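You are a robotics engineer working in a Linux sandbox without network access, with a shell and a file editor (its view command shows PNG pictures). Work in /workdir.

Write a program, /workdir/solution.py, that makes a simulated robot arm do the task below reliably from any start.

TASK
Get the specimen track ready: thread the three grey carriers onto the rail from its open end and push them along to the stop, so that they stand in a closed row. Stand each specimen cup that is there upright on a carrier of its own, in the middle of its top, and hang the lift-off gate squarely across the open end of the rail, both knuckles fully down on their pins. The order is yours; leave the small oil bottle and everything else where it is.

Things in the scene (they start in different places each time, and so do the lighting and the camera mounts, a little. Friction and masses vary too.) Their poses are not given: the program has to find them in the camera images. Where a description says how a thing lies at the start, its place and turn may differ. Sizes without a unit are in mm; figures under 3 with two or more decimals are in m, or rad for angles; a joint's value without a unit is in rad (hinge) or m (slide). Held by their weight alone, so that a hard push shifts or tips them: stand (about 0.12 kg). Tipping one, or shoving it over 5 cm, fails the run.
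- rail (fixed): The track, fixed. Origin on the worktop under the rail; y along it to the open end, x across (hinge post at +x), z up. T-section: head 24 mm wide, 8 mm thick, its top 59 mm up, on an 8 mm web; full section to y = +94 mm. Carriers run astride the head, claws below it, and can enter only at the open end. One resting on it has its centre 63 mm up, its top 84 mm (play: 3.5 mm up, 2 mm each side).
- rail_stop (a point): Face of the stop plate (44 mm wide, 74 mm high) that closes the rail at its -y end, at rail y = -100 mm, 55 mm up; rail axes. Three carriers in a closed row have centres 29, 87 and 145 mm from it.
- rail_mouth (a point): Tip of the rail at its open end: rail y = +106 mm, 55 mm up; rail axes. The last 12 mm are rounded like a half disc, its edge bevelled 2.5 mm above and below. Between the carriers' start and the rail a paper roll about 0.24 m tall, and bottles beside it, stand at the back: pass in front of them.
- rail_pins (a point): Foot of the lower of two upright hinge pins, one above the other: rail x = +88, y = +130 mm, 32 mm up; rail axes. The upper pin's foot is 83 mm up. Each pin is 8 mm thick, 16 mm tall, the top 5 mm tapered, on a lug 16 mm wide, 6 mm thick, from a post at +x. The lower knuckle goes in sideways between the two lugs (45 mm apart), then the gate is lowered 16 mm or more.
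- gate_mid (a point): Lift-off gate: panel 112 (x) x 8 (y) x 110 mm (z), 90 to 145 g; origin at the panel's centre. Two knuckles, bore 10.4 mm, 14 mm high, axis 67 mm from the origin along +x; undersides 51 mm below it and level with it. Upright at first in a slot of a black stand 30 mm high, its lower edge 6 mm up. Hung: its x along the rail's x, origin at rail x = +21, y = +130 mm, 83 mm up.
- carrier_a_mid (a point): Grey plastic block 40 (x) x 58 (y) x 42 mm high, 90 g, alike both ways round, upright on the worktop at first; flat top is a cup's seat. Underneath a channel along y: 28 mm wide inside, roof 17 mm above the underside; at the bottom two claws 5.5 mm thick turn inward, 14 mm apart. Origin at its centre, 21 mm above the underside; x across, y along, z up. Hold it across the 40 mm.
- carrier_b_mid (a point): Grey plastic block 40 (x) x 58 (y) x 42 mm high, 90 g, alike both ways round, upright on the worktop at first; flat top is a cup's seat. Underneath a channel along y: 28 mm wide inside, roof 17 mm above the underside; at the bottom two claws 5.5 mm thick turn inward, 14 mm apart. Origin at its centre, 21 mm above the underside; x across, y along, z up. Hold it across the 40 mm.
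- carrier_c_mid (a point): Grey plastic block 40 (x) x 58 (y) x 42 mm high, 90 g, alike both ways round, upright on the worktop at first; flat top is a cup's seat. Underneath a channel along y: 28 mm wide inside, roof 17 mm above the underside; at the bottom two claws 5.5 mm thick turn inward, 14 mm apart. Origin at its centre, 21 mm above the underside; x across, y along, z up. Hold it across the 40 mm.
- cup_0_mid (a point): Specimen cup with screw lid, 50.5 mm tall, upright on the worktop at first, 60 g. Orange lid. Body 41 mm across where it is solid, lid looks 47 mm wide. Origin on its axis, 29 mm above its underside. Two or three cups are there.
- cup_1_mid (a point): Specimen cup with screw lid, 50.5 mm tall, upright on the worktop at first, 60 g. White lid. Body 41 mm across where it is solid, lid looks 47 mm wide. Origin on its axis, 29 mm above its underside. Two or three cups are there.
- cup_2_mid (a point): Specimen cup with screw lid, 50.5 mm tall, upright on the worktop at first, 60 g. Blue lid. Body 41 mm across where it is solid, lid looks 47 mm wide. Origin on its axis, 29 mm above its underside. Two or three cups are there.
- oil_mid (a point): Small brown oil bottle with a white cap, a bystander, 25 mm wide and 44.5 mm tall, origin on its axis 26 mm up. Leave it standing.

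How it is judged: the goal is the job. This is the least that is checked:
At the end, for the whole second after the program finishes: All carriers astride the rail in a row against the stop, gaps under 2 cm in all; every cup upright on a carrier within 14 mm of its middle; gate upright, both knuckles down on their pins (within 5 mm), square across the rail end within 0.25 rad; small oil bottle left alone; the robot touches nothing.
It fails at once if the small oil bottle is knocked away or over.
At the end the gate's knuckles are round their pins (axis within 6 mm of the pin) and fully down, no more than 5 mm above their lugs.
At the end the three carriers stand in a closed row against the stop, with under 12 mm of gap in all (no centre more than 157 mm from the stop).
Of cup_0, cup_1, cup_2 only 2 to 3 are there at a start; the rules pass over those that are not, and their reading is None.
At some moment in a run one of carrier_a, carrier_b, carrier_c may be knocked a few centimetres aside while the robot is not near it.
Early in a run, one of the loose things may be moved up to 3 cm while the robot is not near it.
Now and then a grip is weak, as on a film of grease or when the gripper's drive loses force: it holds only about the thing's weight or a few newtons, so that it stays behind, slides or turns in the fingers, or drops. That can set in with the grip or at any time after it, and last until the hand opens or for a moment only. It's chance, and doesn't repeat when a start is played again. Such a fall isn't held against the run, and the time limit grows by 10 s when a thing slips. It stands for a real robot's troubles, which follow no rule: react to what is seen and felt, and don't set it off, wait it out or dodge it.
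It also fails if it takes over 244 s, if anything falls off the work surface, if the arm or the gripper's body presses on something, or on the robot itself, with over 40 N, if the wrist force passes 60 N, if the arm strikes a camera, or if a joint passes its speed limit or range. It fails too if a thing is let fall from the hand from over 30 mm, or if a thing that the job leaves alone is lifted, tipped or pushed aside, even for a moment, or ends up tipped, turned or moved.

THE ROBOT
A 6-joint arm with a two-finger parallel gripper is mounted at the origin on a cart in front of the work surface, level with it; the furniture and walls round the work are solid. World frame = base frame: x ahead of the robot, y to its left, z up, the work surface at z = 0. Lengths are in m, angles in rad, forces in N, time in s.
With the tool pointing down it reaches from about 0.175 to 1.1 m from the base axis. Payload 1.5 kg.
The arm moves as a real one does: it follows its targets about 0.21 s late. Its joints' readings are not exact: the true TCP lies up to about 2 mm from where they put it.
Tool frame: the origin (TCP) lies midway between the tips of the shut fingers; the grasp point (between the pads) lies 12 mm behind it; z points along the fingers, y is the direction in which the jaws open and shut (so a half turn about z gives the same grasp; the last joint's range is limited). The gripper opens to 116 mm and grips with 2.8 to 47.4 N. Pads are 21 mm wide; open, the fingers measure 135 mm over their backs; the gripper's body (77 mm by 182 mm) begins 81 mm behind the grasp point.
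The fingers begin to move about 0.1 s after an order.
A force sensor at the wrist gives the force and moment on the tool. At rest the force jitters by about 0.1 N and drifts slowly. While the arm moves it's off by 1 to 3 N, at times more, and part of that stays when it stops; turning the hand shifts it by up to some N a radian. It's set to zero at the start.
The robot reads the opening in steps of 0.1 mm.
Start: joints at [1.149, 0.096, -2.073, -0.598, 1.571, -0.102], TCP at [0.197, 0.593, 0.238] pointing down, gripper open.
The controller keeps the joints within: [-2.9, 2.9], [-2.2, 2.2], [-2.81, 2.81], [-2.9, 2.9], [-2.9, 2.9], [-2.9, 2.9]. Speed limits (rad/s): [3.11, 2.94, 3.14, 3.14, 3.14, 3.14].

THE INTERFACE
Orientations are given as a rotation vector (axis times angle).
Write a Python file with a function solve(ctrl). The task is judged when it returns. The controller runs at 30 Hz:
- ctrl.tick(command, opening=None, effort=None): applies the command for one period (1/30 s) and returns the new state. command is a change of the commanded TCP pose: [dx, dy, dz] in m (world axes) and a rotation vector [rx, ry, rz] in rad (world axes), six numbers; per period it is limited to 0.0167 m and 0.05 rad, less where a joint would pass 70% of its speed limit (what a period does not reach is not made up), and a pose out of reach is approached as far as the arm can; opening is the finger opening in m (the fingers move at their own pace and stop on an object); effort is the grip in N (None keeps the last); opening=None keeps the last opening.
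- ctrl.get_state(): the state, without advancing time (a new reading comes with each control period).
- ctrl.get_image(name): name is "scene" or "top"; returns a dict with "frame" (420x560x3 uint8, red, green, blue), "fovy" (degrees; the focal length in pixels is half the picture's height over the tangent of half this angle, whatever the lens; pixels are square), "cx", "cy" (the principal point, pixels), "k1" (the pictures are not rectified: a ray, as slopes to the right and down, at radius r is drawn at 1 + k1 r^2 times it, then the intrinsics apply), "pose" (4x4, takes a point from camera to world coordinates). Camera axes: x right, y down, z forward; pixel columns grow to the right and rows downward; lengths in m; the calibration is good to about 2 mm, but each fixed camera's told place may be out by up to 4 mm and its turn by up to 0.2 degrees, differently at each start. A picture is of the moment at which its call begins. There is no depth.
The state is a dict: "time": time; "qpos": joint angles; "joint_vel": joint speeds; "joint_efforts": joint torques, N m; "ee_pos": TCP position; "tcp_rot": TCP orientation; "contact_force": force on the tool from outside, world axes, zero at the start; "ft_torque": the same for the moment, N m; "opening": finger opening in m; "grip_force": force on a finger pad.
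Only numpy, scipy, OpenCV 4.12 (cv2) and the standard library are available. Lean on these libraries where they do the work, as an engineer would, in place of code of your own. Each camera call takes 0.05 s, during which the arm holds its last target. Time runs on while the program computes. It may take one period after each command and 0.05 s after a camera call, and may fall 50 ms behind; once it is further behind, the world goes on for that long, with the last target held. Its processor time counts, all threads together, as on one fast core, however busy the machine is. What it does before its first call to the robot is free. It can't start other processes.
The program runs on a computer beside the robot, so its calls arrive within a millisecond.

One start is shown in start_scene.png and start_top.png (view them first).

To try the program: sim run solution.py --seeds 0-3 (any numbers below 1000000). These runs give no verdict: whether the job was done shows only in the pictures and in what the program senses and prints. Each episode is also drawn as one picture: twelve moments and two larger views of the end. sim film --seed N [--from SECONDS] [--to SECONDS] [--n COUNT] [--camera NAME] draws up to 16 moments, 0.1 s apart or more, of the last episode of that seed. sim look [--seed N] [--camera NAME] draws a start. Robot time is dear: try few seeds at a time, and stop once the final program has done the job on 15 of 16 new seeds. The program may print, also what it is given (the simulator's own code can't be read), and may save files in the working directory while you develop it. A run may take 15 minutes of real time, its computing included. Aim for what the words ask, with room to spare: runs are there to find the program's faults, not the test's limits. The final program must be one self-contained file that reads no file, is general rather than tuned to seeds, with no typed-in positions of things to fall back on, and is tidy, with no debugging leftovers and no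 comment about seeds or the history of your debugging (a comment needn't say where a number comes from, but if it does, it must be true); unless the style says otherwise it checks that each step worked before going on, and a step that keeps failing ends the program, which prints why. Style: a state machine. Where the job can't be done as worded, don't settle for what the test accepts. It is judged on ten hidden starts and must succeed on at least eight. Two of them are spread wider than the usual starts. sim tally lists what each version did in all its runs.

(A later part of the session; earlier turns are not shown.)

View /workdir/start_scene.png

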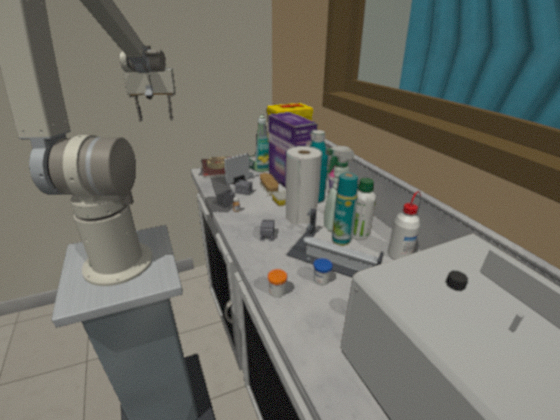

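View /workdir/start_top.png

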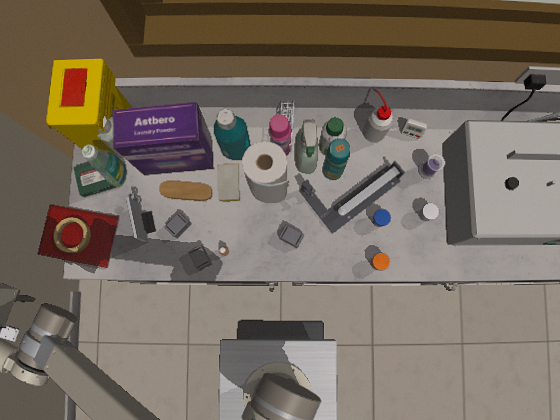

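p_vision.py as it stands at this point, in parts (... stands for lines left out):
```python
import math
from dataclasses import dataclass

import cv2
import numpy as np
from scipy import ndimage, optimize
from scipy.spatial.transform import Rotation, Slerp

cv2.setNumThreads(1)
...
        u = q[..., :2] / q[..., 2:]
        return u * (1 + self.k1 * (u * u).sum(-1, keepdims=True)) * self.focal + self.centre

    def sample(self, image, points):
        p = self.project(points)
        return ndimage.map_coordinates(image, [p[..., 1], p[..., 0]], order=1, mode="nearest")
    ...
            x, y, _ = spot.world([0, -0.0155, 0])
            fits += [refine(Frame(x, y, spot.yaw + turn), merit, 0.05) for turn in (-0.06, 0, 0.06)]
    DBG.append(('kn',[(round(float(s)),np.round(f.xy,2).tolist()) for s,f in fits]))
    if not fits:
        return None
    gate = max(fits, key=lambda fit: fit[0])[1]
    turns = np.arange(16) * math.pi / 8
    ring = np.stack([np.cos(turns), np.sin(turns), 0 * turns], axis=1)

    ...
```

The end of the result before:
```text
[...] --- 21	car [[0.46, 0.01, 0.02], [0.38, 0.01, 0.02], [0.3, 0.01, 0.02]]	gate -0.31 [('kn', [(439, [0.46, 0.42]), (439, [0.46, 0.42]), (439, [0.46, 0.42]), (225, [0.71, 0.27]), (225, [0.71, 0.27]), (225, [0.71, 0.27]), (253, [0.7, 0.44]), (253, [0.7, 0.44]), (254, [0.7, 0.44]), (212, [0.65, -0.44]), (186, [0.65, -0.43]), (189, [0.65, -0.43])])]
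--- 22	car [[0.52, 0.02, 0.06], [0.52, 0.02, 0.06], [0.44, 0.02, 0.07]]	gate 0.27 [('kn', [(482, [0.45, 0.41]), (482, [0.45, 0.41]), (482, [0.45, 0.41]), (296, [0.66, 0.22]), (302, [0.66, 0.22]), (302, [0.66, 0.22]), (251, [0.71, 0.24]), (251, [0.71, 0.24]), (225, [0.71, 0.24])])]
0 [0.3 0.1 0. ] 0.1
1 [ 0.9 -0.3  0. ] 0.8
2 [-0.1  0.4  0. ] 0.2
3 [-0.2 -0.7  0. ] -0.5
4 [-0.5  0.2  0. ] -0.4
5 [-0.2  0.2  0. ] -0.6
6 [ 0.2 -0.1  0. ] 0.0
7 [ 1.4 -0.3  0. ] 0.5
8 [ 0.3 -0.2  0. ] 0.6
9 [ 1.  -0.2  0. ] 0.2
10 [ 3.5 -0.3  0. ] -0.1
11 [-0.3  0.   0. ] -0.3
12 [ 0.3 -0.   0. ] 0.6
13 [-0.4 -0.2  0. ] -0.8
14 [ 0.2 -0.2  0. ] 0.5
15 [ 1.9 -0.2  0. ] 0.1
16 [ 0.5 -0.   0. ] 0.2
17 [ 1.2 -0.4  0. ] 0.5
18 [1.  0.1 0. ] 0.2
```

```bash
cd /workdir; python3 - <<'E'
import re
s=open('p_vision.py').read()
s=re.sub(r'\n *DBG\.append\(.*','',s); s=s.replace('DBG=[]\n',''); s=re.sub(r'\n *frame\.dbg=.*','',s)
s=s.replace('''    if not fits:
        return None
    gate = max(fits, key=lambda fit: fit[0])[1]
''','''    score, gate = max(fits, key=lambda fit: fit[0], default=(0, None))
    if score < 340:
        return None
''').replace("import math\nfrom dataclasses import dataclass\n","import itertools\nimport math\nfrom collections import Counter, deque\nfrom dataclasses import dataclass\n").replace("Rotation, Slerp","Rotation")
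open('p_vision.py','w').write(s)
E
cat > p_motion.py <<'E'


# ---------------------------------------------------------------- poses and clearance
# A pose is [x, y, z, heading, lean] of the TCP.  The jaws shut across the heading, and a positive
# lean tips the gripper's body back against it.  Hand coordinates: x ahead, y across, z up the fingers.
FINGER_HALF, FINGER_THICK, PAD_DEPTH = 0.0105, 0.0095, 0.012
SHOULDER_Z, ARM_OFFSET, WRIST_LINK, TOOL_LENGTH, LEAST_FOLD = 0.287, 0.064, 0.1685, 0.241, 0.172


def hand_axes(poses):
    poses = np.asarray(poses)
    return Rotation.from_euler("ZY", poses[..., 3:] * [1, -1]).as_matrix()


def pose_at(frame, local, turn=0.0, lean=0.0):
    return np.array([*frame.world(local), frame.yaw + turn, lean])


def grasp_pose(frame, local, turn=0.0, lean=0.0):
    """The pose that puts the middle of the pads at a point of a frame."""
    pose = pose_at(frame, local, turn, lean)
    pose[:3] -= PAD_DEPTH * hand_axes(pose)[:, 2]
    return pose


def raised(pose, dz):
    return pose + [0, 0, dz, 0, 0]


def box_points(xs, ys, zs):
    return np.array(list(itertools.product(xs, ys, zs)))


def hand_points(opening):
    """Points on the outside of the fingers, their slides, the body and the camera on its back."""
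    jaws = [side * (opening / 2 + d) for side in (-1, 1) for d in (0, FINGER_THICK + 0.001)]
    return np.vstack([box_points([-FINGER_HALF, 0, FINGER_HALF], jaws, [0]),
                      box_points([-FINGER_HALF, FINGER_HALF], jaws[1::2], [0.02, 0.045, 0.07]),
                      box_points([-0.016, 0.016], np.linspace(-0.068, 0.068, 7), [0.093]),
                      box_points([-0.022, 0.022], np.linspace(-0.091, 0.091, 13), [0.1]),
                      box_points([-0.022, 0, 0.022], [-0.091, 0.091], [0.1, 0.125, 0.15, 0.175, 0.2]),
                      box_points([-0.022, 0.022], [-0.06, -0.03, 0, 0.03, 0.06], [0.15, 0.2]),
                      box_points([-0.057, -0.04], [-0.016, 0.016], [0.093, 0.13])])


def reachable(poses):
    """Whether the elbow need not fold past its stop, and the last joint stays within its range."""
    up = hand_axes(poses)[..., 2]
    wrist = poses[:, :3] + TOOL_LENGTH * up
    swing = np.arctan2(wrist[:, 1], wrist[:, 0]) - np.arcsin(np.minimum(ARM_OFFSET / np.hypot(*wrist[:, :2].T), 1))
    normal = np.column_stack([-np.sin(swing), np.cos(swing), 0 * swing])
    link = np.cross(normal, up)
    link *= WRIST_LINK / np.linalg.norm(link, axis=1, keepdims=True)
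    fold = np.linalg.norm(wrist - link - ARM_OFFSET * normal - [0, 0, SHOULDER_Z], axis=1)
    return (fold > LEAST_FOLD) & (abs(poses[:, 3] - swing) < 2.7)


def gaps(poses, shape, prisms):
    """The distance of a shape (points in hand coordinates) from each prism, for each pose."""
    poses = np.atleast_2d(poses)
    points = poses[:, None, :3] + shape @ hand_axes(poses).transpose(0, 2, 1)
    result = np.full((len(poses), len(prisms)), 0.05)
    for k, prism in enumerate(prisms):
        size = np.array([prism.half_x, prism.half_y])
        near = np.hypot(*np.maximum(abs(prism.frame.local(poses[:, :3])[:, :2]) - size, 0).T) < prism.radius + 0.2
        if near.any():
            local = prism.frame.local(points[near])
            dx, dy = abs(local[..., 0]) - size[0], abs(local[..., 1]) - size[1]
            side = np.hypot(np.maximum(dx, 0), np.maximum(dy, 0)) + np.minimum(np.maximum(dx, dy), 0) - prism.radius
            result[near, k] = np.maximum(side, local[..., 2] - prism.top).min(axis=1)
    return result


def clearance(poses, shape, prisms):
    poses = np.atleast_2d(poses)
    return gaps(poses, shape, prisms).min(initial=0.05) if reachable(poses).all() else -1.0


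def between(a, b):
    """Poses along the straight move from a to b."""
    span = np.linalg.norm(b[:3] - a[:3]) + 0.1 * abs(b[3] - a[3]) + 0.2 * abs(b[4] - a[4])
    return np.linspace(a, b, int(span / 0.015) + 2)


def travel_time(a, b, speed=0.42):
    """The duration of a smooth move within the limits of speed, turn rate and acceleration."""
    distance, turn = np.linalg.norm(b[:3] - a[:3]), np.linalg.norm(b[3:] - a[3:])
    return max(1.5 * distance / speed, 1.5 * turn / 1.4, math.sqrt(6 * distance / 1.6), math.sqrt(6 * turn / 8))


def plan_route(start, goal, shape, prisms, heights, margin=0.012):
    """Waypoints from start to goal: up, across by way of one via point, and down.  None if there is no way."""
    need = np.minimum(margin, gaps([start, goal], shape, prisms).min(axis=0) - 0.002)

    def free(a, b):
        poses = between(a, b)
        return reachable(poses[1:]).all() and (gaps(poses, shape, prisms) >= need).all()

    spots = grid(np.arange(0.3, 0.53, 0.03), np.arange(-0.4, 0.41, 0.05), 0)[:, :2]
    for height in heights:
        a, b = (raised(p, max(height - p[2], 0)) for p in (start, goal))
        if not (free(start, a) and free(b, goal)):
            continue
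        if free(a, b):
            return [a, b, goal]
        vias = []
        for spot in [*spots, a[:2], b[:2]]:
            share = math.dist(spot, a[:2]) / (math.dist(spot, a[:2]) + math.dist(spot, b[:2]) + 1e-6)
            vias += [np.array([*spot, height, *(a[3:] + s * (b[3:] - a[3:]))]) for s in (0, share, 1)]
        vias = np.array(vias)
        vias = vias[reachable(vias) & (gaps(vias, shape, prisms) >= need).all(axis=1)]
        for via in sorted(vias, key=lambda v: travel_time(a, v) + travel_time(v, b))[:120]:
            if free(a, via) and free(via, b):
                return [a, via, b, goal]
    return None


# ---------------------------------------------------------------- the arm
PERIOD = 1 / 30


class Setback(Exception):
    """A step did not work."""


class Dropped(Setback):
    """The thing held is no longer between the fingers."""


class Arm:
    """Smooth and force-guarded motion, with a watch on the grip."""

    def __init__(self, ctrl):
        self.ctrl = ctrl
        self.state = ctrl.get_state()
        ahead = Rotation.from_rotvec(self.state["tcp_rot"]).apply([1, 0, 0])
        self.target = np.array([*self.state["ee_pos"], math.atan2(ahead[1], ahead[0]), 0.0])
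        self.turn = Rotation.from_rotvec(self.state["tcp_rot"])
        self.opening, self.effort = self.state["opening"], 20.0
        self.held_width = None
        self.forces = deque([self.force], maxlen=8)

    @property
    def position(self):
        return np.array(self.state["ee_pos"])

    @property
    def pose(self):
        return np.array([*self.position, *self.target[3:]])

    @property
    def force(self):
        return np.array(self.state["contact_force"])

    def step(self, pose):
        turn = Rotation.from_matrix(hand_axes(pose) * [1, -1, -1])
        shift = pose[:3] - self.target[:3]
        shift *= min(1.0, 0.016 / (np.linalg.norm(shift) + 1e-12))
        command = np.concatenate([shift, (turn * self.turn.inv()).as_rotvec()])
        self.state = self.ctrl.tick(command, self.opening, self.effort)
        self.target, self.turn = np.array([*(self.target[:3] + shift), *pose[3:]]), turn
        self.forces.append(self.force)
        if self.held_width and self.state["opening"] < 0.6 * self.held_width:
            self.held_width = None
            raise Dropped("it slipped out of the fingers")

    def wait(self, seconds):
        for _ in range(round(seconds / PERIOD)):
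            self.step(self.target)

    def move(self, goal, speed=0.42):
        """A smooth straight move; backs off from anything it runs into."""
        start = self.target.copy()
        count = math.ceil(travel_time(start, goal, speed) / PERIOD - 1e-3)
        for t in np.arange(1, count + 1) / max(count, 1):
            self.step(start + (goal - start) * t * t * (3 - 2 * t))
            jolt = self.force - self.forces[0]
            if np.linalg.norm(jolt) > 12 and np.linalg.norm(self.force) > np.linalg.norm(self.forces[0]) + 8:
                self.step(self.pose + [*(0.006 * jolt / np.linalg.norm(jolt)), 0, 0])
                self.wait(0.4)
                raise Setback("the hand ran into something")

    def settle(self, goal, tolerance=0.001, seconds=1.5):
        """Wait for the arm to arrive, trimming the target against joint friction."""
        self.wait(0.3)
        for _ in range(round(seconds / PERIOD)):
            error = goal[:3] - self.position
            if np.linalg.norm(error) < tolerance:
                break
            self.step(self.target + [*np.clip(2.5 * error * PERIOD, -0.0003, 0.0003), 0, 0])

    def creep(self, goal, speed, limit, give=0.0):
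        """Creep straight to a goal, yielding to side forces by give (m/s per N).

        Returns where the force against the motion passed the limit, or None if the goal was reached.
        """
        line = self.position
        distance = np.linalg.norm(goal[:3] - line)
        ahead = (goal[:3] - line) / distance
        across = np.eye(3) - np.outer(ahead, ahead)
        zero = np.median(self.forces, axis=0)
        for _ in range(round((3 * distance / speed + 2) / PERIOD)):
            left = (goal[:3] - self.position) @ ahead
            load = self.force - zero
            against, side = -load @ ahead, across @ load
            if left < 0.0003:
                self.step(self.target - [*(ahead * ((self.target[:3] - goal[:3]) @ ahead)), 0, 0])
                return None
            if against > limit or np.linalg.norm(side) > 25:
                break
            if give and np.linalg.norm(side) > 1.5:
                drift = give * side * [1, 1, 0.6]
                line = self.position
            else:
                drift = 2.0 * across @ (line - self.position)
            pace = min(speed, 0.003 + 2.5 * left)
            if give:
                pace *= np.clip(1.2 - against / (0.6 * limit) - np.linalg.norm(side) / 20, 0.15, 1)
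            self.step(self.target + [*((pace * ahead + drift) * PERIOD), 0, 0])
        touch = self.position
        self.step(self.pose - [*(0.001 * ahead), 0, 0])
        return touch

    def fingers(self, opening, effort=None):
        """Move the fingers and wait until they stand still; returns their opening."""
        self.held_width = None
        self.opening, self.effort = opening, effort or self.effort
        self.wait(0.2)
        widths = deque(maxlen=4)
        for _ in range(75):
            self.step(self.target)
            widths.append(self.state["opening"])
            if len(widths) == 4 and np.ptp(widths) < 0.00025:
                break
        return widths[-1]

    def grip(self, width, effort, tolerance=0.004):
        found = self.fingers(0.0, effort)
        if abs(found - width) > tolerance:
            raise Setback(f"the fingers shut to {found * 1000:.1f} mm, not {width * 1000:.0f} mm")
        self.held_width = found
E
cat > p_job.py <<'E'


# ---------------------------------------------------------------- the job
SLOTS = (-0.071, -0.013, 0.045)                 # rail y of the carriers in a closed row
SEAT_Z = CARRIER_LIFT + CARRIER_H
THREAD_Z = CARRIER_LIFT + 0.00175               # a carrier's underside, midway in its play
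THREAD_FROM, THREAD_TO = 0.147, 0.088           # rail y of its centre: before the tip, and safely astride
CUP_GRIP_Z, CUP_WIDTH = 0.032, 0.041
GATE_X, GATE_Y, GATE_Z = 0.021, 0.130, 0.083    # the hung gate's centre, in the rail's frame
GATE_ENTRY = 0.022                              # this much higher, the lower knuckle passes between pin and lug
GATE_LUG_GAP = 0.003                            # from the hung panel's edge to the end of the upper lug
GATE_GRIP = np.array([0.004, 0.0, 0.007])       # where the pads hold it, from its centre
LOW = 0.016                                     # things are carried this high where the way is clear
EMPTY_HEIGHTS = (0.075, 0.11, 0.16, 0.22, 0.28)
TRIES = 5


@dataclass
class Grasp:
    """How a carrier is held: pads at height z and this far behind its centre, with the hand leaning back."""
    z: float
    behind: float
    lean: float
    opening: float
    across_width: bool = True

    def pose(self, frame, x, y, underside, turn):
        """The pose with the carrier's centre at (x, y) of a frame, heading a turn from its x."""
        local = [x - self.behind * math.cos(turn), y - self.behind * math.sin(turn), underside + self.z]
        return grasp_pose(frame, local, turn, self.lean)


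def held_points(pose, frame, xs, ys, zs):
    """Points of a thing at a frame, in the coordinates of the hand that grips it at a pose."""
    return (frame.world(box_points(xs, ys, zs)) - pose[:3]) @ hand_axes(pose)


class Job:
    """The state machine.  Each state does one step, checks it and returns the next state."""

    def __init__(self, ctrl):
        self.ctrl, self.arm = ctrl, Arm(ctrl)
        self.shift = np.zeros(3)                # correction of the top camera's place, found by touch
        self.rail = self.gate = self.oil = None
        self.clutter, self.loose, self.threaded, self.cups, self.seated = [], [], [], {}, {}
        self.cup_colours = set()
        self.grasp = self.load = self.slot = self.gate_height = None
        self.row_closed = self.gate_hung = False
        self.setbacks = Counter()

    def run(self):
        state = self.survey
        while state:
            try:
                state = state()
            except Setback as setback:
                name = state.__name__
                self.setbacks[name] += 1
                self.say(f"{name}: {setback}")
                if self.setbacks[name] >= TRIES:
                    self.say(f"giving up: {name} failed {TRIES} times")
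                    return
                state = self.survey if state == self.survey else self.recover

    def say(self, text):
        print(f"{self.arm.state['time']:6.1f} s  {text}")

    # ------------------------------------------------------------ what is where
    def view(self, camera="top"):
        return View([self.ctrl.get_image(camera) for _ in range(2)], self.shift)

    def on_rail(self, frame, half_width=0.008):
        x, y, _ = self.rail.local([frame.x, frame.y, 0])
        return abs(x) < half_width and RAIL_STOP < y < RAIL_TIP + 0.005

    def rail_y(self, frame):
        return self.rail.local([frame.x, frame.y, 0])[1]

    def see(self):
        """Update the carriers, the cups and the oil bottle from a new picture."""
        view = self.view()
        self.threaded, self.loose, self.cups, self.seated = [], [], {}, {}
        if self.row_closed:
            self.threaded = [Frame(*self.rail.world([0, y, 0])[:2], self.rail.yaw) for y in SLOTS]
        else:
            for carrier in find_carriers(view):
                lifted = view.rescale(carrier, CARRIER_H, SEAT_Z)
                if self.on_rail(lifted) and abs(wrap(lifted.yaw - self.rail.yaw, math.pi)) < 0.25:
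                    self.threaded.append(lifted)
                elif len(self.loose) + len(self.threaded) < 3:
                    self.loose.append(carrier)
        for colour, cup in find_cups(view, self.rail).items():
            if not self.on_rail(view.rescale(cup, CUP_H, SEAT_Z + CUP_H), 0.02):
                self.cups[colour] = cup
        if self.row_closed:
            self.seated = {colour: cup for colour, cup in find_cups(view, self.rail, SEAT_Z + CUP_H).items()
                           if self.on_rail(cup, 0.02)}
            self.cups = {colour: cup for colour, cup in self.cups.items() if colour not in self.seated}
        self.cup_colours |= set(self.cups)
        self.oil = find_oil(view) or self.oil
        return view

    def prisms(self, without=None, carrying=False):
        """Everything in the way; nothing may be carried over the oil bottle."""
        def rail_part(x, y, half_x, half_y, top):
            return Prism(Frame(*self.rail.world([x, y, 0])[:2], self.rail.yaw), half_x, half_y, 0, top)

        found = self.clutter + [rail_part(0, 0.003, RAIL_HALF, 0.103, RAIL_TOP),
                                rail_part(0, RAIL_STOP - 0.004, 0.022, 0.004, 0.074),
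                                rail_part(0.102, GATE_Y, 0.022, 0.009, 0.1)]
        found += [Prism(f, CARRIER_W / 2, CARRIER_L / 2, 0, CARRIER_H) for f in self.loose if f is not without]
        found += [Prism(f, CARRIER_W / 2, CARRIER_L / 2, 0, SEAT_Z) for f in self.threaded]
        found += [Prism(f, 0, 0, CUP_R, CUP_H) for f in self.cups.values() if f is not without]
        found += [Prism(f, 0, 0, CUP_R, SEAT_Z + CUP_H) for f in self.seated.values() if f is not without]
        if self.oil:
            found.append(Prism(self.oil, 0, 0, OIL_R + 0.002, 0.11 if carrying else OIL_H))
        found.append(Prism(self.gate, STAND_HALF, STAND_HALF, 0, 0.03))
        if self.gate_hung:
            found.append(rail_part(GATE_X, GATE_Y, GATE_W / 2, 0.008, GATE_Z + GATE_H / 2))
        elif without is not self.gate:
            found.append(Prism(self.gate, GATE_W / 2, 0.006, 0.002, GATE_TOP))
        return found

    # ------------------------------------------------------------ motions shared by the states
    def travel(self, goal, shape, prisms, heights, speed=0.42):
        for margin in (0.012, 0.005):
            route = plan_route(self.arm.target, goal, shape, prisms, heights, margin)
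            if route:
                for pose in route:
                    self.arm.move(pose, speed)
                return
        raise Setback("found no free way")

    def reach(self, goal, opening):
        """Bring the empty hand to a pose."""
        shape = np.vstack([hand_points(opening), hand_points(self.arm.opening)[:24]])
        self.arm.opening = opening
        self.travel(goal, shape, self.prisms(), EMPTY_HEIGHTS)

    def carry(self, goal, lifts, without):
        """Bring the hand and its load to a pose, as low as the way allows."""
        shape = np.vstack([hand_points(self.arm.held_width), self.load])
        hang = -(self.load @ hand_axes(self.arm.target).T)[:, 2].min()
        self.travel(goal, shape, self.prisms(without, carrying=True), [hang + h for h in lifts], 0.33)

    def look(self, side):
        """Draw the arm back to one side, clear of the worktop, and take stock."""
        self.reach(np.array([0.255, 0.23 * side, 0.17, 0.0, 0.0]), self.arm.opening)
        self.arm.wait(0.2)
        return self.see()

    def take(self, pose, top, opening, width, effort):
        """Lower the open fingers round a thing, slowly as their tips pass its top, and grip it."""
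        tips = pose[2] - FINGER_HALF * abs(math.sin(pose[4]))
        above = raised(pose, top + 0.007 - tips)
        self.reach(above, opening)
        self.arm.settle(above, 0.002)
        for goal, speed in ((raised(above, -0.012), 0.014), (pose, 0.035)):
            if self.arm.creep(goal, speed, 4.0) is not None:
                raise Setback("the fingers came down on something")
        self.arm.settle(pose, 0.001, 0.4)
        self.arm.grip(width, effort)

    def release(self, opening, rise):
        self.arm.fingers(opening)
        self.arm.move(raised(self.arm.pose, rise))

    # ------------------------------------------------------------ states
    def survey(self):
        view = self.view()
        self.rail, self.gate = find_rail(view), find_gate(view)
        if not (self.rail and self.gate):
            self.arm.move(raised(self.arm.target, 0.03))
            raise Setback("the rail or the gate is not to be seen")
        self.clutter = find_clutter(view, self.rail)
        self.see()
        return self.gauge_rail

    def gauge_rail(self):
        """Touch the rail's side and tip with the shut fingers, to correct the camera."""
        z, gap, shape, prisms = 0.053, 0.011, hand_points(0.0), self.prisms()
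        contact = RAIL_HALF + FINGER_HALF
        places = [(side, y) for side in (-1, 1) for y in (0.075, 0.04, 0.0, -0.04, -0.07)]
        side, y = max(places, key=lambda p: min(0.01, clearance(
            pose_at(self.rail, [p[0] * (contact + gap), p[1], z]), shape, prisms)))
        for axis, direction, local in ((0, side, [side * contact, y, z]), (1, 1, [0, RAIL_TIP + FINGER_THICK, z])):
            outward = direction * gap * np.eye(3)[axis]
            start = pose_at(self.rail, local + outward)
            self.reach(start, 0.0)
            self.arm.settle(start, 0.002)
            touch = self.arm.creep(pose_at(self.rail, local - outward), 0.007, 1.5)
            if touch is None:
                raise Setback("the rail is not where the camera shows it")
            error = self.rail.axes[:, axis] * (self.rail.local(touch) - local)[axis]
            self.say(f"rail {'xy'[axis]} corrected by {error @ self.rail.axes[:, axis] * 1000:.1f} mm")
            self.shift += error
            for frame in (self.rail, self.gate, *(prism.frame for prism in self.clutter)):
                frame.x, frame.y = frame.xy + error[:2]
            self.arm.move(pose_at(self.rail, local + 0.7 * outward))
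        self.gauged = True
        return self.choose

    def choose(self):
        """Look at the scene and decide what is to be done next."""
        self.look(-1 if self.row_closed and self.cup_colours - set(self.seated) else 1)
        if not self.row_closed:
            if len(self.threaded) < 3 and not self.loose:
                self.look(-1)
            if len(self.threaded) >= 3:
                return self.close_row
            if self.loose:
                return self.pick_carrier
            raise Setback(f"{len(self.threaded)} carriers are on the rail and no other stands upright in view")
        if self.cups:
            return self.pick_cup
        if self.cup_colours - set(self.seated):
            raise Setback(f"cups not standing upright in view: {sorted(self.cup_colours - set(self.seated))}")
        return self.finish if self.gate_hung else self.pick_gate

    def threading_reach(self, grasp):
        """The least rail y to which a carrier so held can be threaded before the hand meets something."""
        ys = np.arange(THREAD_FROM, SLOTS[min(len(self.threaded), 2)] + 0.005, -0.004)
        poses = np.array([grasp.pose(self.rail, 0, y, THREAD_Z, -math.pi / 2) for y in ys])
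        room = gaps(poses, hand_points(0.056), self.clutter).min(axis=1)
        blocked = np.flatnonzero(room < np.where(ys > THREAD_TO - 0.004, 0.002, 0.007))
        return ys[max(blocked[0] - 1, 0)] if len(blocked) else ys[-1]

    def carrier_grasps(self):
        """Every way to grip a loose carrier, as (merit, carrier, grasp, pose, whether it can be threaded so)."""
        styles = [Grasp(z, behind, lean, 0.0) for z in (0.029, 0.037) for behind in (0.0, 0.008)
                  for lean in (0.0, 0.15, 0.3, 0.45)]
        fits = [self.threading_reach(style) <= THREAD_TO for style in styles]
        mouth = self.rail.world([0, THREAD_FROM, 0])[:2]
        for carrier in self.loose:
            prisms = self.prisms(carrier)
            for (style, fit), spare, quarter in itertools.product(zip(styles, fits), (0.022, 0.013), range(4)):
                across = quarter % 2 == 1
                if not across and (style.behind or style.lean):
                    continue
                grasp = Grasp(style.z, style.behind, style.lean, (CARRIER_W if across else CARRIER_L) + spare, across)
                pose = grasp.pose(carrier, 0, 0, 0, quarter * math.pi / 2)
                pose[3] = wrap(pose[3])
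                room = clearance([pose, raised(pose, 0.04)], hand_points(grasp.opening), prisms)
                merit = (min(room, 0.009) - 0.004 * grasp.lean - 0.1 * grasp.behind - 0.15 * grasp.z + 0.2 * spare
                         - 0.0003 * abs(pose[3] + 0.5) - 0.02 * math.dist(carrier.xy, mouth))
                ready = fit and across and room > 0.003
                if room > 0:
                    yield merit + ready, carrier, grasp, pose, ready

    def pick_carrier(self):
        options = list(self.carrier_grasps())
        if not options:
            raise Setback("there is no room for the hand at any carrier")
        _, carrier, self.grasp, pose, ready = max(options, key=lambda option: option[0])
        self.say(f"picking up a carrier: {self.grasp} {ready}")
        self.take(pose, CARRIER_H, self.grasp.opening, CARRIER_W if self.grasp.across_width else CARRIER_L, 35.0)
        self.loose.remove(carrier)
        self.load = held_points(pose, carrier, [-0.02, 0, 0.02], np.linspace(-0.029, 0.029, 5), [0])
        return self.thread if ready else self.set_aside

    def thread(self):
        """Feed the carrier over the rail's tip, yielding sideways, and let go of it on the rail."""
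        def at(y):
            return self.grasp.pose(self.rail, 0, y, THREAD_Z, -math.pi / 2)

        depth = self.threading_reach(self.grasp)
        self.carry(at(THREAD_FROM), (LOW, 0.058), None)
        self.arm.settle(at(THREAD_FROM), 0.0008)
        for y, speed in ((0.112, 0.014), (depth, 0.035)):
            goal = self.arm.pose if y == depth else at(THREAD_FROM)
            goal[:3] += self.rail.axes[:, 1] * self.rail.local(at(y)[:3])[1] - self.rail.axes[:, 1] * self.rail.local(goal[:3])[1]
            touch = self.arm.creep(goal, speed, 12.0, give=0.0005)
            if touch is not None:
                reached = self.rail.local(touch)[1] - self.rail.local(at(0)[:3])[1]
                if reached < THREAD_TO + 0.006:
                    break
                self.arm.creep(at(THREAD_FROM), 0.02, 15.0, give=0.0005)
                raise Setback(f"the carrier stuck at rail y = {reached * 1000:.0f} mm")
        self.threaded.append(Frame(*self.rail.world([0, depth, 0])[:2], self.rail.yaw))
        self.release(0.054, 0.04)
        return self.choose

    def set_aside(self):
        """Stand the held carrier on a free part of the worktop, to grip it afresh."""
        shape, prisms = np.vstack([hand_points(self.grasp.opening), self.load]), self.prisms(carrying=True)
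        heading = -math.pi / 2 if self.grasp.across_width else 0.0
        poses = [self.grasp.pose(Frame(x, y, turn), 0, 0, 0, heading)
                 for x, y, _ in grid(np.arange(0.38, 0.47, 0.02), np.arange(-0.1, 0.3, 0.03), 0) for turn in (0, 1.57)]
        poses = [p for p in poses if self.rail.local(p[:3])[1] > 0.2]
        pose = max(poses, key=lambda p: min(clearance([p, raised(p, 0.05)], shape, prisms), 0.03)
                   - 0.03 * math.dist(p[:2], self.arm.position[:2]))
        self.carry(raised(pose, 0.025), (0.025, 0.058), None)
        self.arm.settle(raised(pose, 0.025), 0.002)
        self.arm.creep(raised(pose, -0.004), 0.012, 3.0)
        self.release(self.grasp.opening, 0.05)
        return self.choose

    def close_row(self):
        """Push the last carrier with the shut fingers until the row stands against the stop."""
        def at(y):
            return pose_at(self.rail, [0, y + CARRIER_L / 2 + FINGER_THICK, RAIL_TOP + 0.007])

        last = max(self.rail_y(carrier) for carrier in self.threaded)
        self.reach(at(last + 0.009), 0.0)
        self.arm.settle(at(last + 0.009), 0.002)
        touch = self.arm.creep(at(SLOTS[2] + 0.006), 0.02, 8.0)
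        if touch is None:
            touch = self.arm.creep(at(SLOTS[2] - 0.008), 0.005, 6.0)
        short = None if touch is None else self.rail.local(touch)[1] - self.rail.local(at(SLOTS[2])[:3])[1]
        self.arm.move(self.arm.pose + [*(0.008 * self.rail.axes[:, 1]), 0, 0])
        if short is None or abs(short) > 0.003:
            raise Setback("the row did not close against the stop")
        self.say(f"row closed, {short * 1000:.1f} mm from its nominal length")
        self.row_closed = True
        return self.choose

    def pick_cup(self):
        def options():
            for (colour, cup), opening in itertools.product(self.cups.items(), (0.07, 0.06)):
                for heading in np.radians(np.arange(-165, 76, 15)):
                    pose = grasp_pose(cup, [0, 0, CUP_GRIP_Z], heading)
                    room = clearance(pose, hand_points(opening), self.prisms(cup))
                    yield min(room, 0.014) + 0.3 * opening - 0.001 * abs(heading + 0.8), room, colour, pose, opening

        _, room, self.colour, pose, opening = max(options(), key=lambda option: option[0])
        if room < 0:
            raise Setback("there is no room for the hand at any cup")
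        self.say(f"picking up the {self.colour} cup, room {room}")
        self.take(pose, CUP_H, opening, 0.044, 20.0)
        rim = np.linspace(-0.02, 0.02, 3)
        self.load = held_points(pose, self.cups.pop(self.colour), rim, rim, [0])
        return self.place_cup

    def place_cup(self):
        """Lower the cup onto the free carrier nearest the stop until it stands."""
        free = [y for y in SLOTS if all(abs(self.rail_y(cup) - y) > CARRIER_L / 2 for cup in self.seated.values())]
        shape, prisms, opening = hand_points(0.058), self.prisms(), 0.058
        poses = [grasp_pose(self.rail, [0, free[0], SEAT_Z + CUP_GRIP_Z], turn)
                 for turn in np.radians(np.arange(-180, 1, 7.5))]
        pose = max(poses, key=lambda p: min(clearance(p, shape, prisms), 0.012) - 0.001 * abs(p[3] - self.arm.target[3]))
        above = raised(pose, 0.02)
        self.carry(above, (SEAT_Z + 0.02, SEAT_Z + CUP_H + 0.02), None)
        self.arm.settle(above, 0.0015)
        touch = self.arm.creep(raised(pose, -0.006), 0.013, 2.5)
        self.say(f"touch {None if touch is None else touch - pose[:3]} room {clearance(pose, shape, prisms)}")
        self.seated[self.colour] = Frame(*pose[:2])
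        self.arm.wait(0.15)
        self.release(opening, 0.045)
        return self.choose

    def gate_pose(self, frame, x, y, z):
        """The pose that holds the gate's centre at a point of a frame."""
        return grasp_pose(frame, GATE_GRIP + [x, y, z])

    def pick_gate(self):
        gate = find_gate(self.view())
        if not gate:
            raise Setback("the gate is not to be seen in its stand")
        self.gate = gate
        centre = GATE_TOP - GATE_H / 2
        pose = self.gate_pose(gate, 0, 0, centre)
        self.take(pose, GATE_TOP, 0.036, GATE_T, 45.0)
        self.load = held_points(pose, gate, np.linspace(-GATE_W / 2, KNUCKLE_X + 0.01, 10), [-0.005, 0.005],
                                [GATE_TOP - GATE_H])
        self.view("scene")
        self.arm.move(raised(pose, 0.036), 0.06)
        self.arm.wait(0.3)
        self.view("scene")
        self.view("top")
        return self.hang_gate

    def hang_gate(self):
        def at(x, z):
            return self.gate_pose(self.rail, x, GATE_Y, z)

        entry = GATE_Z + GATE_ENTRY
        self.carry(at(-0.012, entry), (LOW, 0.05, 0.07), self.gate)
        self.arm.settle(at(-0.012, entry), 0.001)
        self.view("scene")
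        touch = self.arm.creep(at(GATE_X + 0.012, entry), 0.007, 1.5)
        if touch is None:
            raise Setback("the gate did not meet the hinge post")
        x = self.rail.local(touch)[0] - GATE_GRIP[0] - GATE_LUG_GAP
        self.say(f"post {self.rail.local(touch) - GATE_GRIP}")
        self.arm.move(at(x, entry))
        self.arm.settle(at(x, entry), 0.0005)
        touch = self.arm.creep(at(x, GATE_Z - 0.004), 0.006, 8.0, give=0.0005)
        self.say(f"down {None if touch is None else self.rail.local(touch) - GATE_GRIP + [0, 0, PAD_DEPTH]}")
        home = raised(self.arm.pose, 0.003)
        for d in ([1, 0, 0], [-1, 0, 0], [0, 1, 0], [0, -1, 0]):
            self.arm.move(home)
            self.arm.settle(home, 0.0005)
            t = self.arm.creep(home + [*(self.rail.axes @ d * 0.005), 0, 0], 0.002, 1.2)
            self.say(f"{d} {None if t is None else self.rail.local(t) - GATE_GRIP}")
        self.arm.move(home)
        self.arm.settle(home, 0.0005)
        self.arm.creep(raised(home, -0.006), 0.004, 5.0)
        self.gate_hung = True
        self.release(0.03, 0.08)
        return self.choose

    def recover(self):
        """After a setback: put down what is held, or lift the empty hand clear, and look again."""
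        if self.arm.held_width and abs(self.arm.held_width - GATE_T) > 0.004 and not self.row_closed:
            return self.set_aside
        self.release(min(max(self.arm.state["opening"] + 0.015, 0.03), 0.1), 0.06)
        return self.choose

    def finish(self):
        self.say("done")
        return None


def solve(ctrl):
    Job(ctrl).run()
E
python3 - <<'E'
s=open('/workdir/p_vision.py').read()
s=s.replace('''    def sample(self''','''    def rescale(self, frame, z, true_z):
        """Where a thing found on the plane at z is, if it really is at true_z."""
        xy = self.pos[:2] + (frame.xy - self.pos[:2]) * (self.pos[2] - true_z) / (self.pos[2] - z)
        return Frame(*xy, frame.yaw)

    def sample(self''')
open('/workdir/p_vision.py','w').write(s)
E
cat > p_dev.py <<'E'

_solve=solve
def solve(ctrl):
    import pickle,os,sys,traceback
    L=[];I=[];box={}
    class P:
        def get_state(s): return ctrl.get_state()
        def get_image(s,n):
            im=ctrl.get_image(n); I.append((n,ctrl.get_state(),im)); return im
        def tick(s,c,o=None,e=None):
            st=ctrl.tick(c,o,e); a=box['j'].arm
            L.append(np.r_[st['time'],a.target,st['ee_pos'],st['contact_force'],st['ft_torque'],st['opening'],st['grip_force'],st['qpos'],a.held_width or 0]); return st
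    j=box['j']=Job(P())
    globals().get('HOOK',lambda j:None)(j)
    try: j.run()
    finally:
        for n in('top','scene'): I.append((n,ctrl.get_state(),ctrl.get_image(n)))
        os.makedirs('/workdir/logs',exist_ok=True);k=len(os.listdir('/workdir/logs'))
        pickle.dump((np.array(L),I,(j.rail.x,j.rail.y,j.rail.yaw),j.shift),open('/workdir/logs/%d.pk'%k,'wb'));print('log',k)
E
cat > mk.sh <<'E'
cd /workdir; cat p_vision.py p_motion.py p_job.py > solution.py; cat solution.py p_dev.py > dev.py
E
sh mk.sh; time sim run dev.py --seeds 9
```

```text
seed 9: ran (171.63 s, 12.27 s of it while the program computed)
  peaks (forces smoothed over 0.04 s; joint_speed as a share of its limit): {'wrist_N': 12.83, 'joint_speed': 0.55}
  printed:
       5.9 s  rail x corrected by -5.8 mm
       9.1 s  rail y corrected by 1.5 mm
      11.4 s  picking up a carrier: Grasp(z=0.029, behind=0.0, lean=0.0, opening=0.062, across_width=True) True
      30.3 s  picking up a carrier: Grasp(z=0.029, behind=0.0, lean=0.0, opening=0.062, across_width=True) True
      48.4 s  picking up a carrier: Grasp(z=0.029, behind=0.008, lean=0.45, opening=0.062, across_width=True) True
      70.0 s  row closed, 0.4 mm from its nominal length
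      71.4 s  picking up the blue cup, room 0.036000000000000004
      80.5 s  touch [-0.00084267  0.00099805  0.00108767] room 0.020000000000000004
      82.9 s  picking up the white cup, room 0.023131248041327518
      89.0 s  place_cup: it slipped out of the fingers
      91.8 s  picking up the white cup, room 0.02335007935250813
     101.1 s  touch [-0.00154778 -0.00061472  0.00078381] room 0.018856963614130764
     103.8 s  picking up the orange cup, room 0.015200054165972449
     113.8 s  touch [-0.00079775  0.00052378  0.00154792] room 0.013581430635632268
     124.5 s  hang_gate: found no free way
     135.7 s  hang_gate: found no free way
     146.8 s  hang_gate: found no free way
     158.0 s  hang_gate: found no free way
     169.1 s  hang_gate: found no free way
     169.1 s  giving up: hang_gate failed 5 times
    log 0
seed 9 drawn, picture: /workdir/pics/film_26_9.png
1 run

real	2m39.075s
user	0m0.022s
sys	0m0.009s
```

View /workdir/pics/film_26_9.png

```bash
cd /workdir; cat > plot.py <<'E'
import sys,pickle,numpy as np,cv2
L,I,r,sh=pickle.load(open('logs/%s.pk'%sys.argv[1],'rb'));t0,t1=map(float,sys.argv[2:4])
L=L[(L[:,0]>=t0)&(L[:,0]<=t1)]
c,s=np.cos(r[2]),np.sin(r[2]);A=np.array([[c,-s,0],[s,c,0],[0,0,1]]);o=np.r_[r[:2],0]
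P=(L[:,6:9]-o)@A*1e3;T=(L[:,1:4]-o)@A*1e3
pan=[('x',[P[:,0],T[:,0]]),('y',[P[:,1],T[:,1]]),('z',[P[:,2],T[:,2]]),('F',list((L[:,9:12]@A).T)),('M',list((L[:,12:15]@A).T)),('open/grip',[L[:,15]*1e3,L[:,16]])]
im=np.full((220*6,1700,3),255,'u1');t=(L[:,0]-t0)/(t1-t0)*1620+70
for j,(n,vs) in enumerate(pan):
    lo,hi=min(v.min() for v in vs),max(v.max() for v in vs)+1e-6;Y=lambda v:220*j+210-(v-lo)/(hi-lo)*190
    for g in np.linspace(lo,hi,5): cv2.line(im,(70,int(Y(g))),(1700,int(Y(g))),(225,225,225));cv2.putText(im,'%.2f'%g,(0,int(Y(g))+4),0,.45,(0,0,0))
    for g in np.arange(np.ceil(t0),t1,max(1,round((t1-t0)/25))): x=int((g-t0)/(t1-t0)*1620+70);cv2.line(im,(x,220*j),(x,220*j+220),(235,235,235));cv2.putText(im,'%d'%g,(x,220*j+12),0,.4,(0,0,0))
    cv2.putText(im,n,(80,220*j+35),0,.7,(0,0,0),2)
    for v,col in zip(vs,((0,0,255),(0,160,0),(255,0,0))): cv2.polylines(im,[(np.c_[t,Y(v)]*8).astype('i4')],False,col,1,cv2.LINE_AA,3)
cv2.imwrite(sys.argv[4] if len(sys.argv)>4 else '/tmp/p.png',im)
E
python3 plot.py 0 82 95;python3 plot.py 0 11 31 /tmp/q.png
```

View /tmp/p.png

View /tmp/q.png

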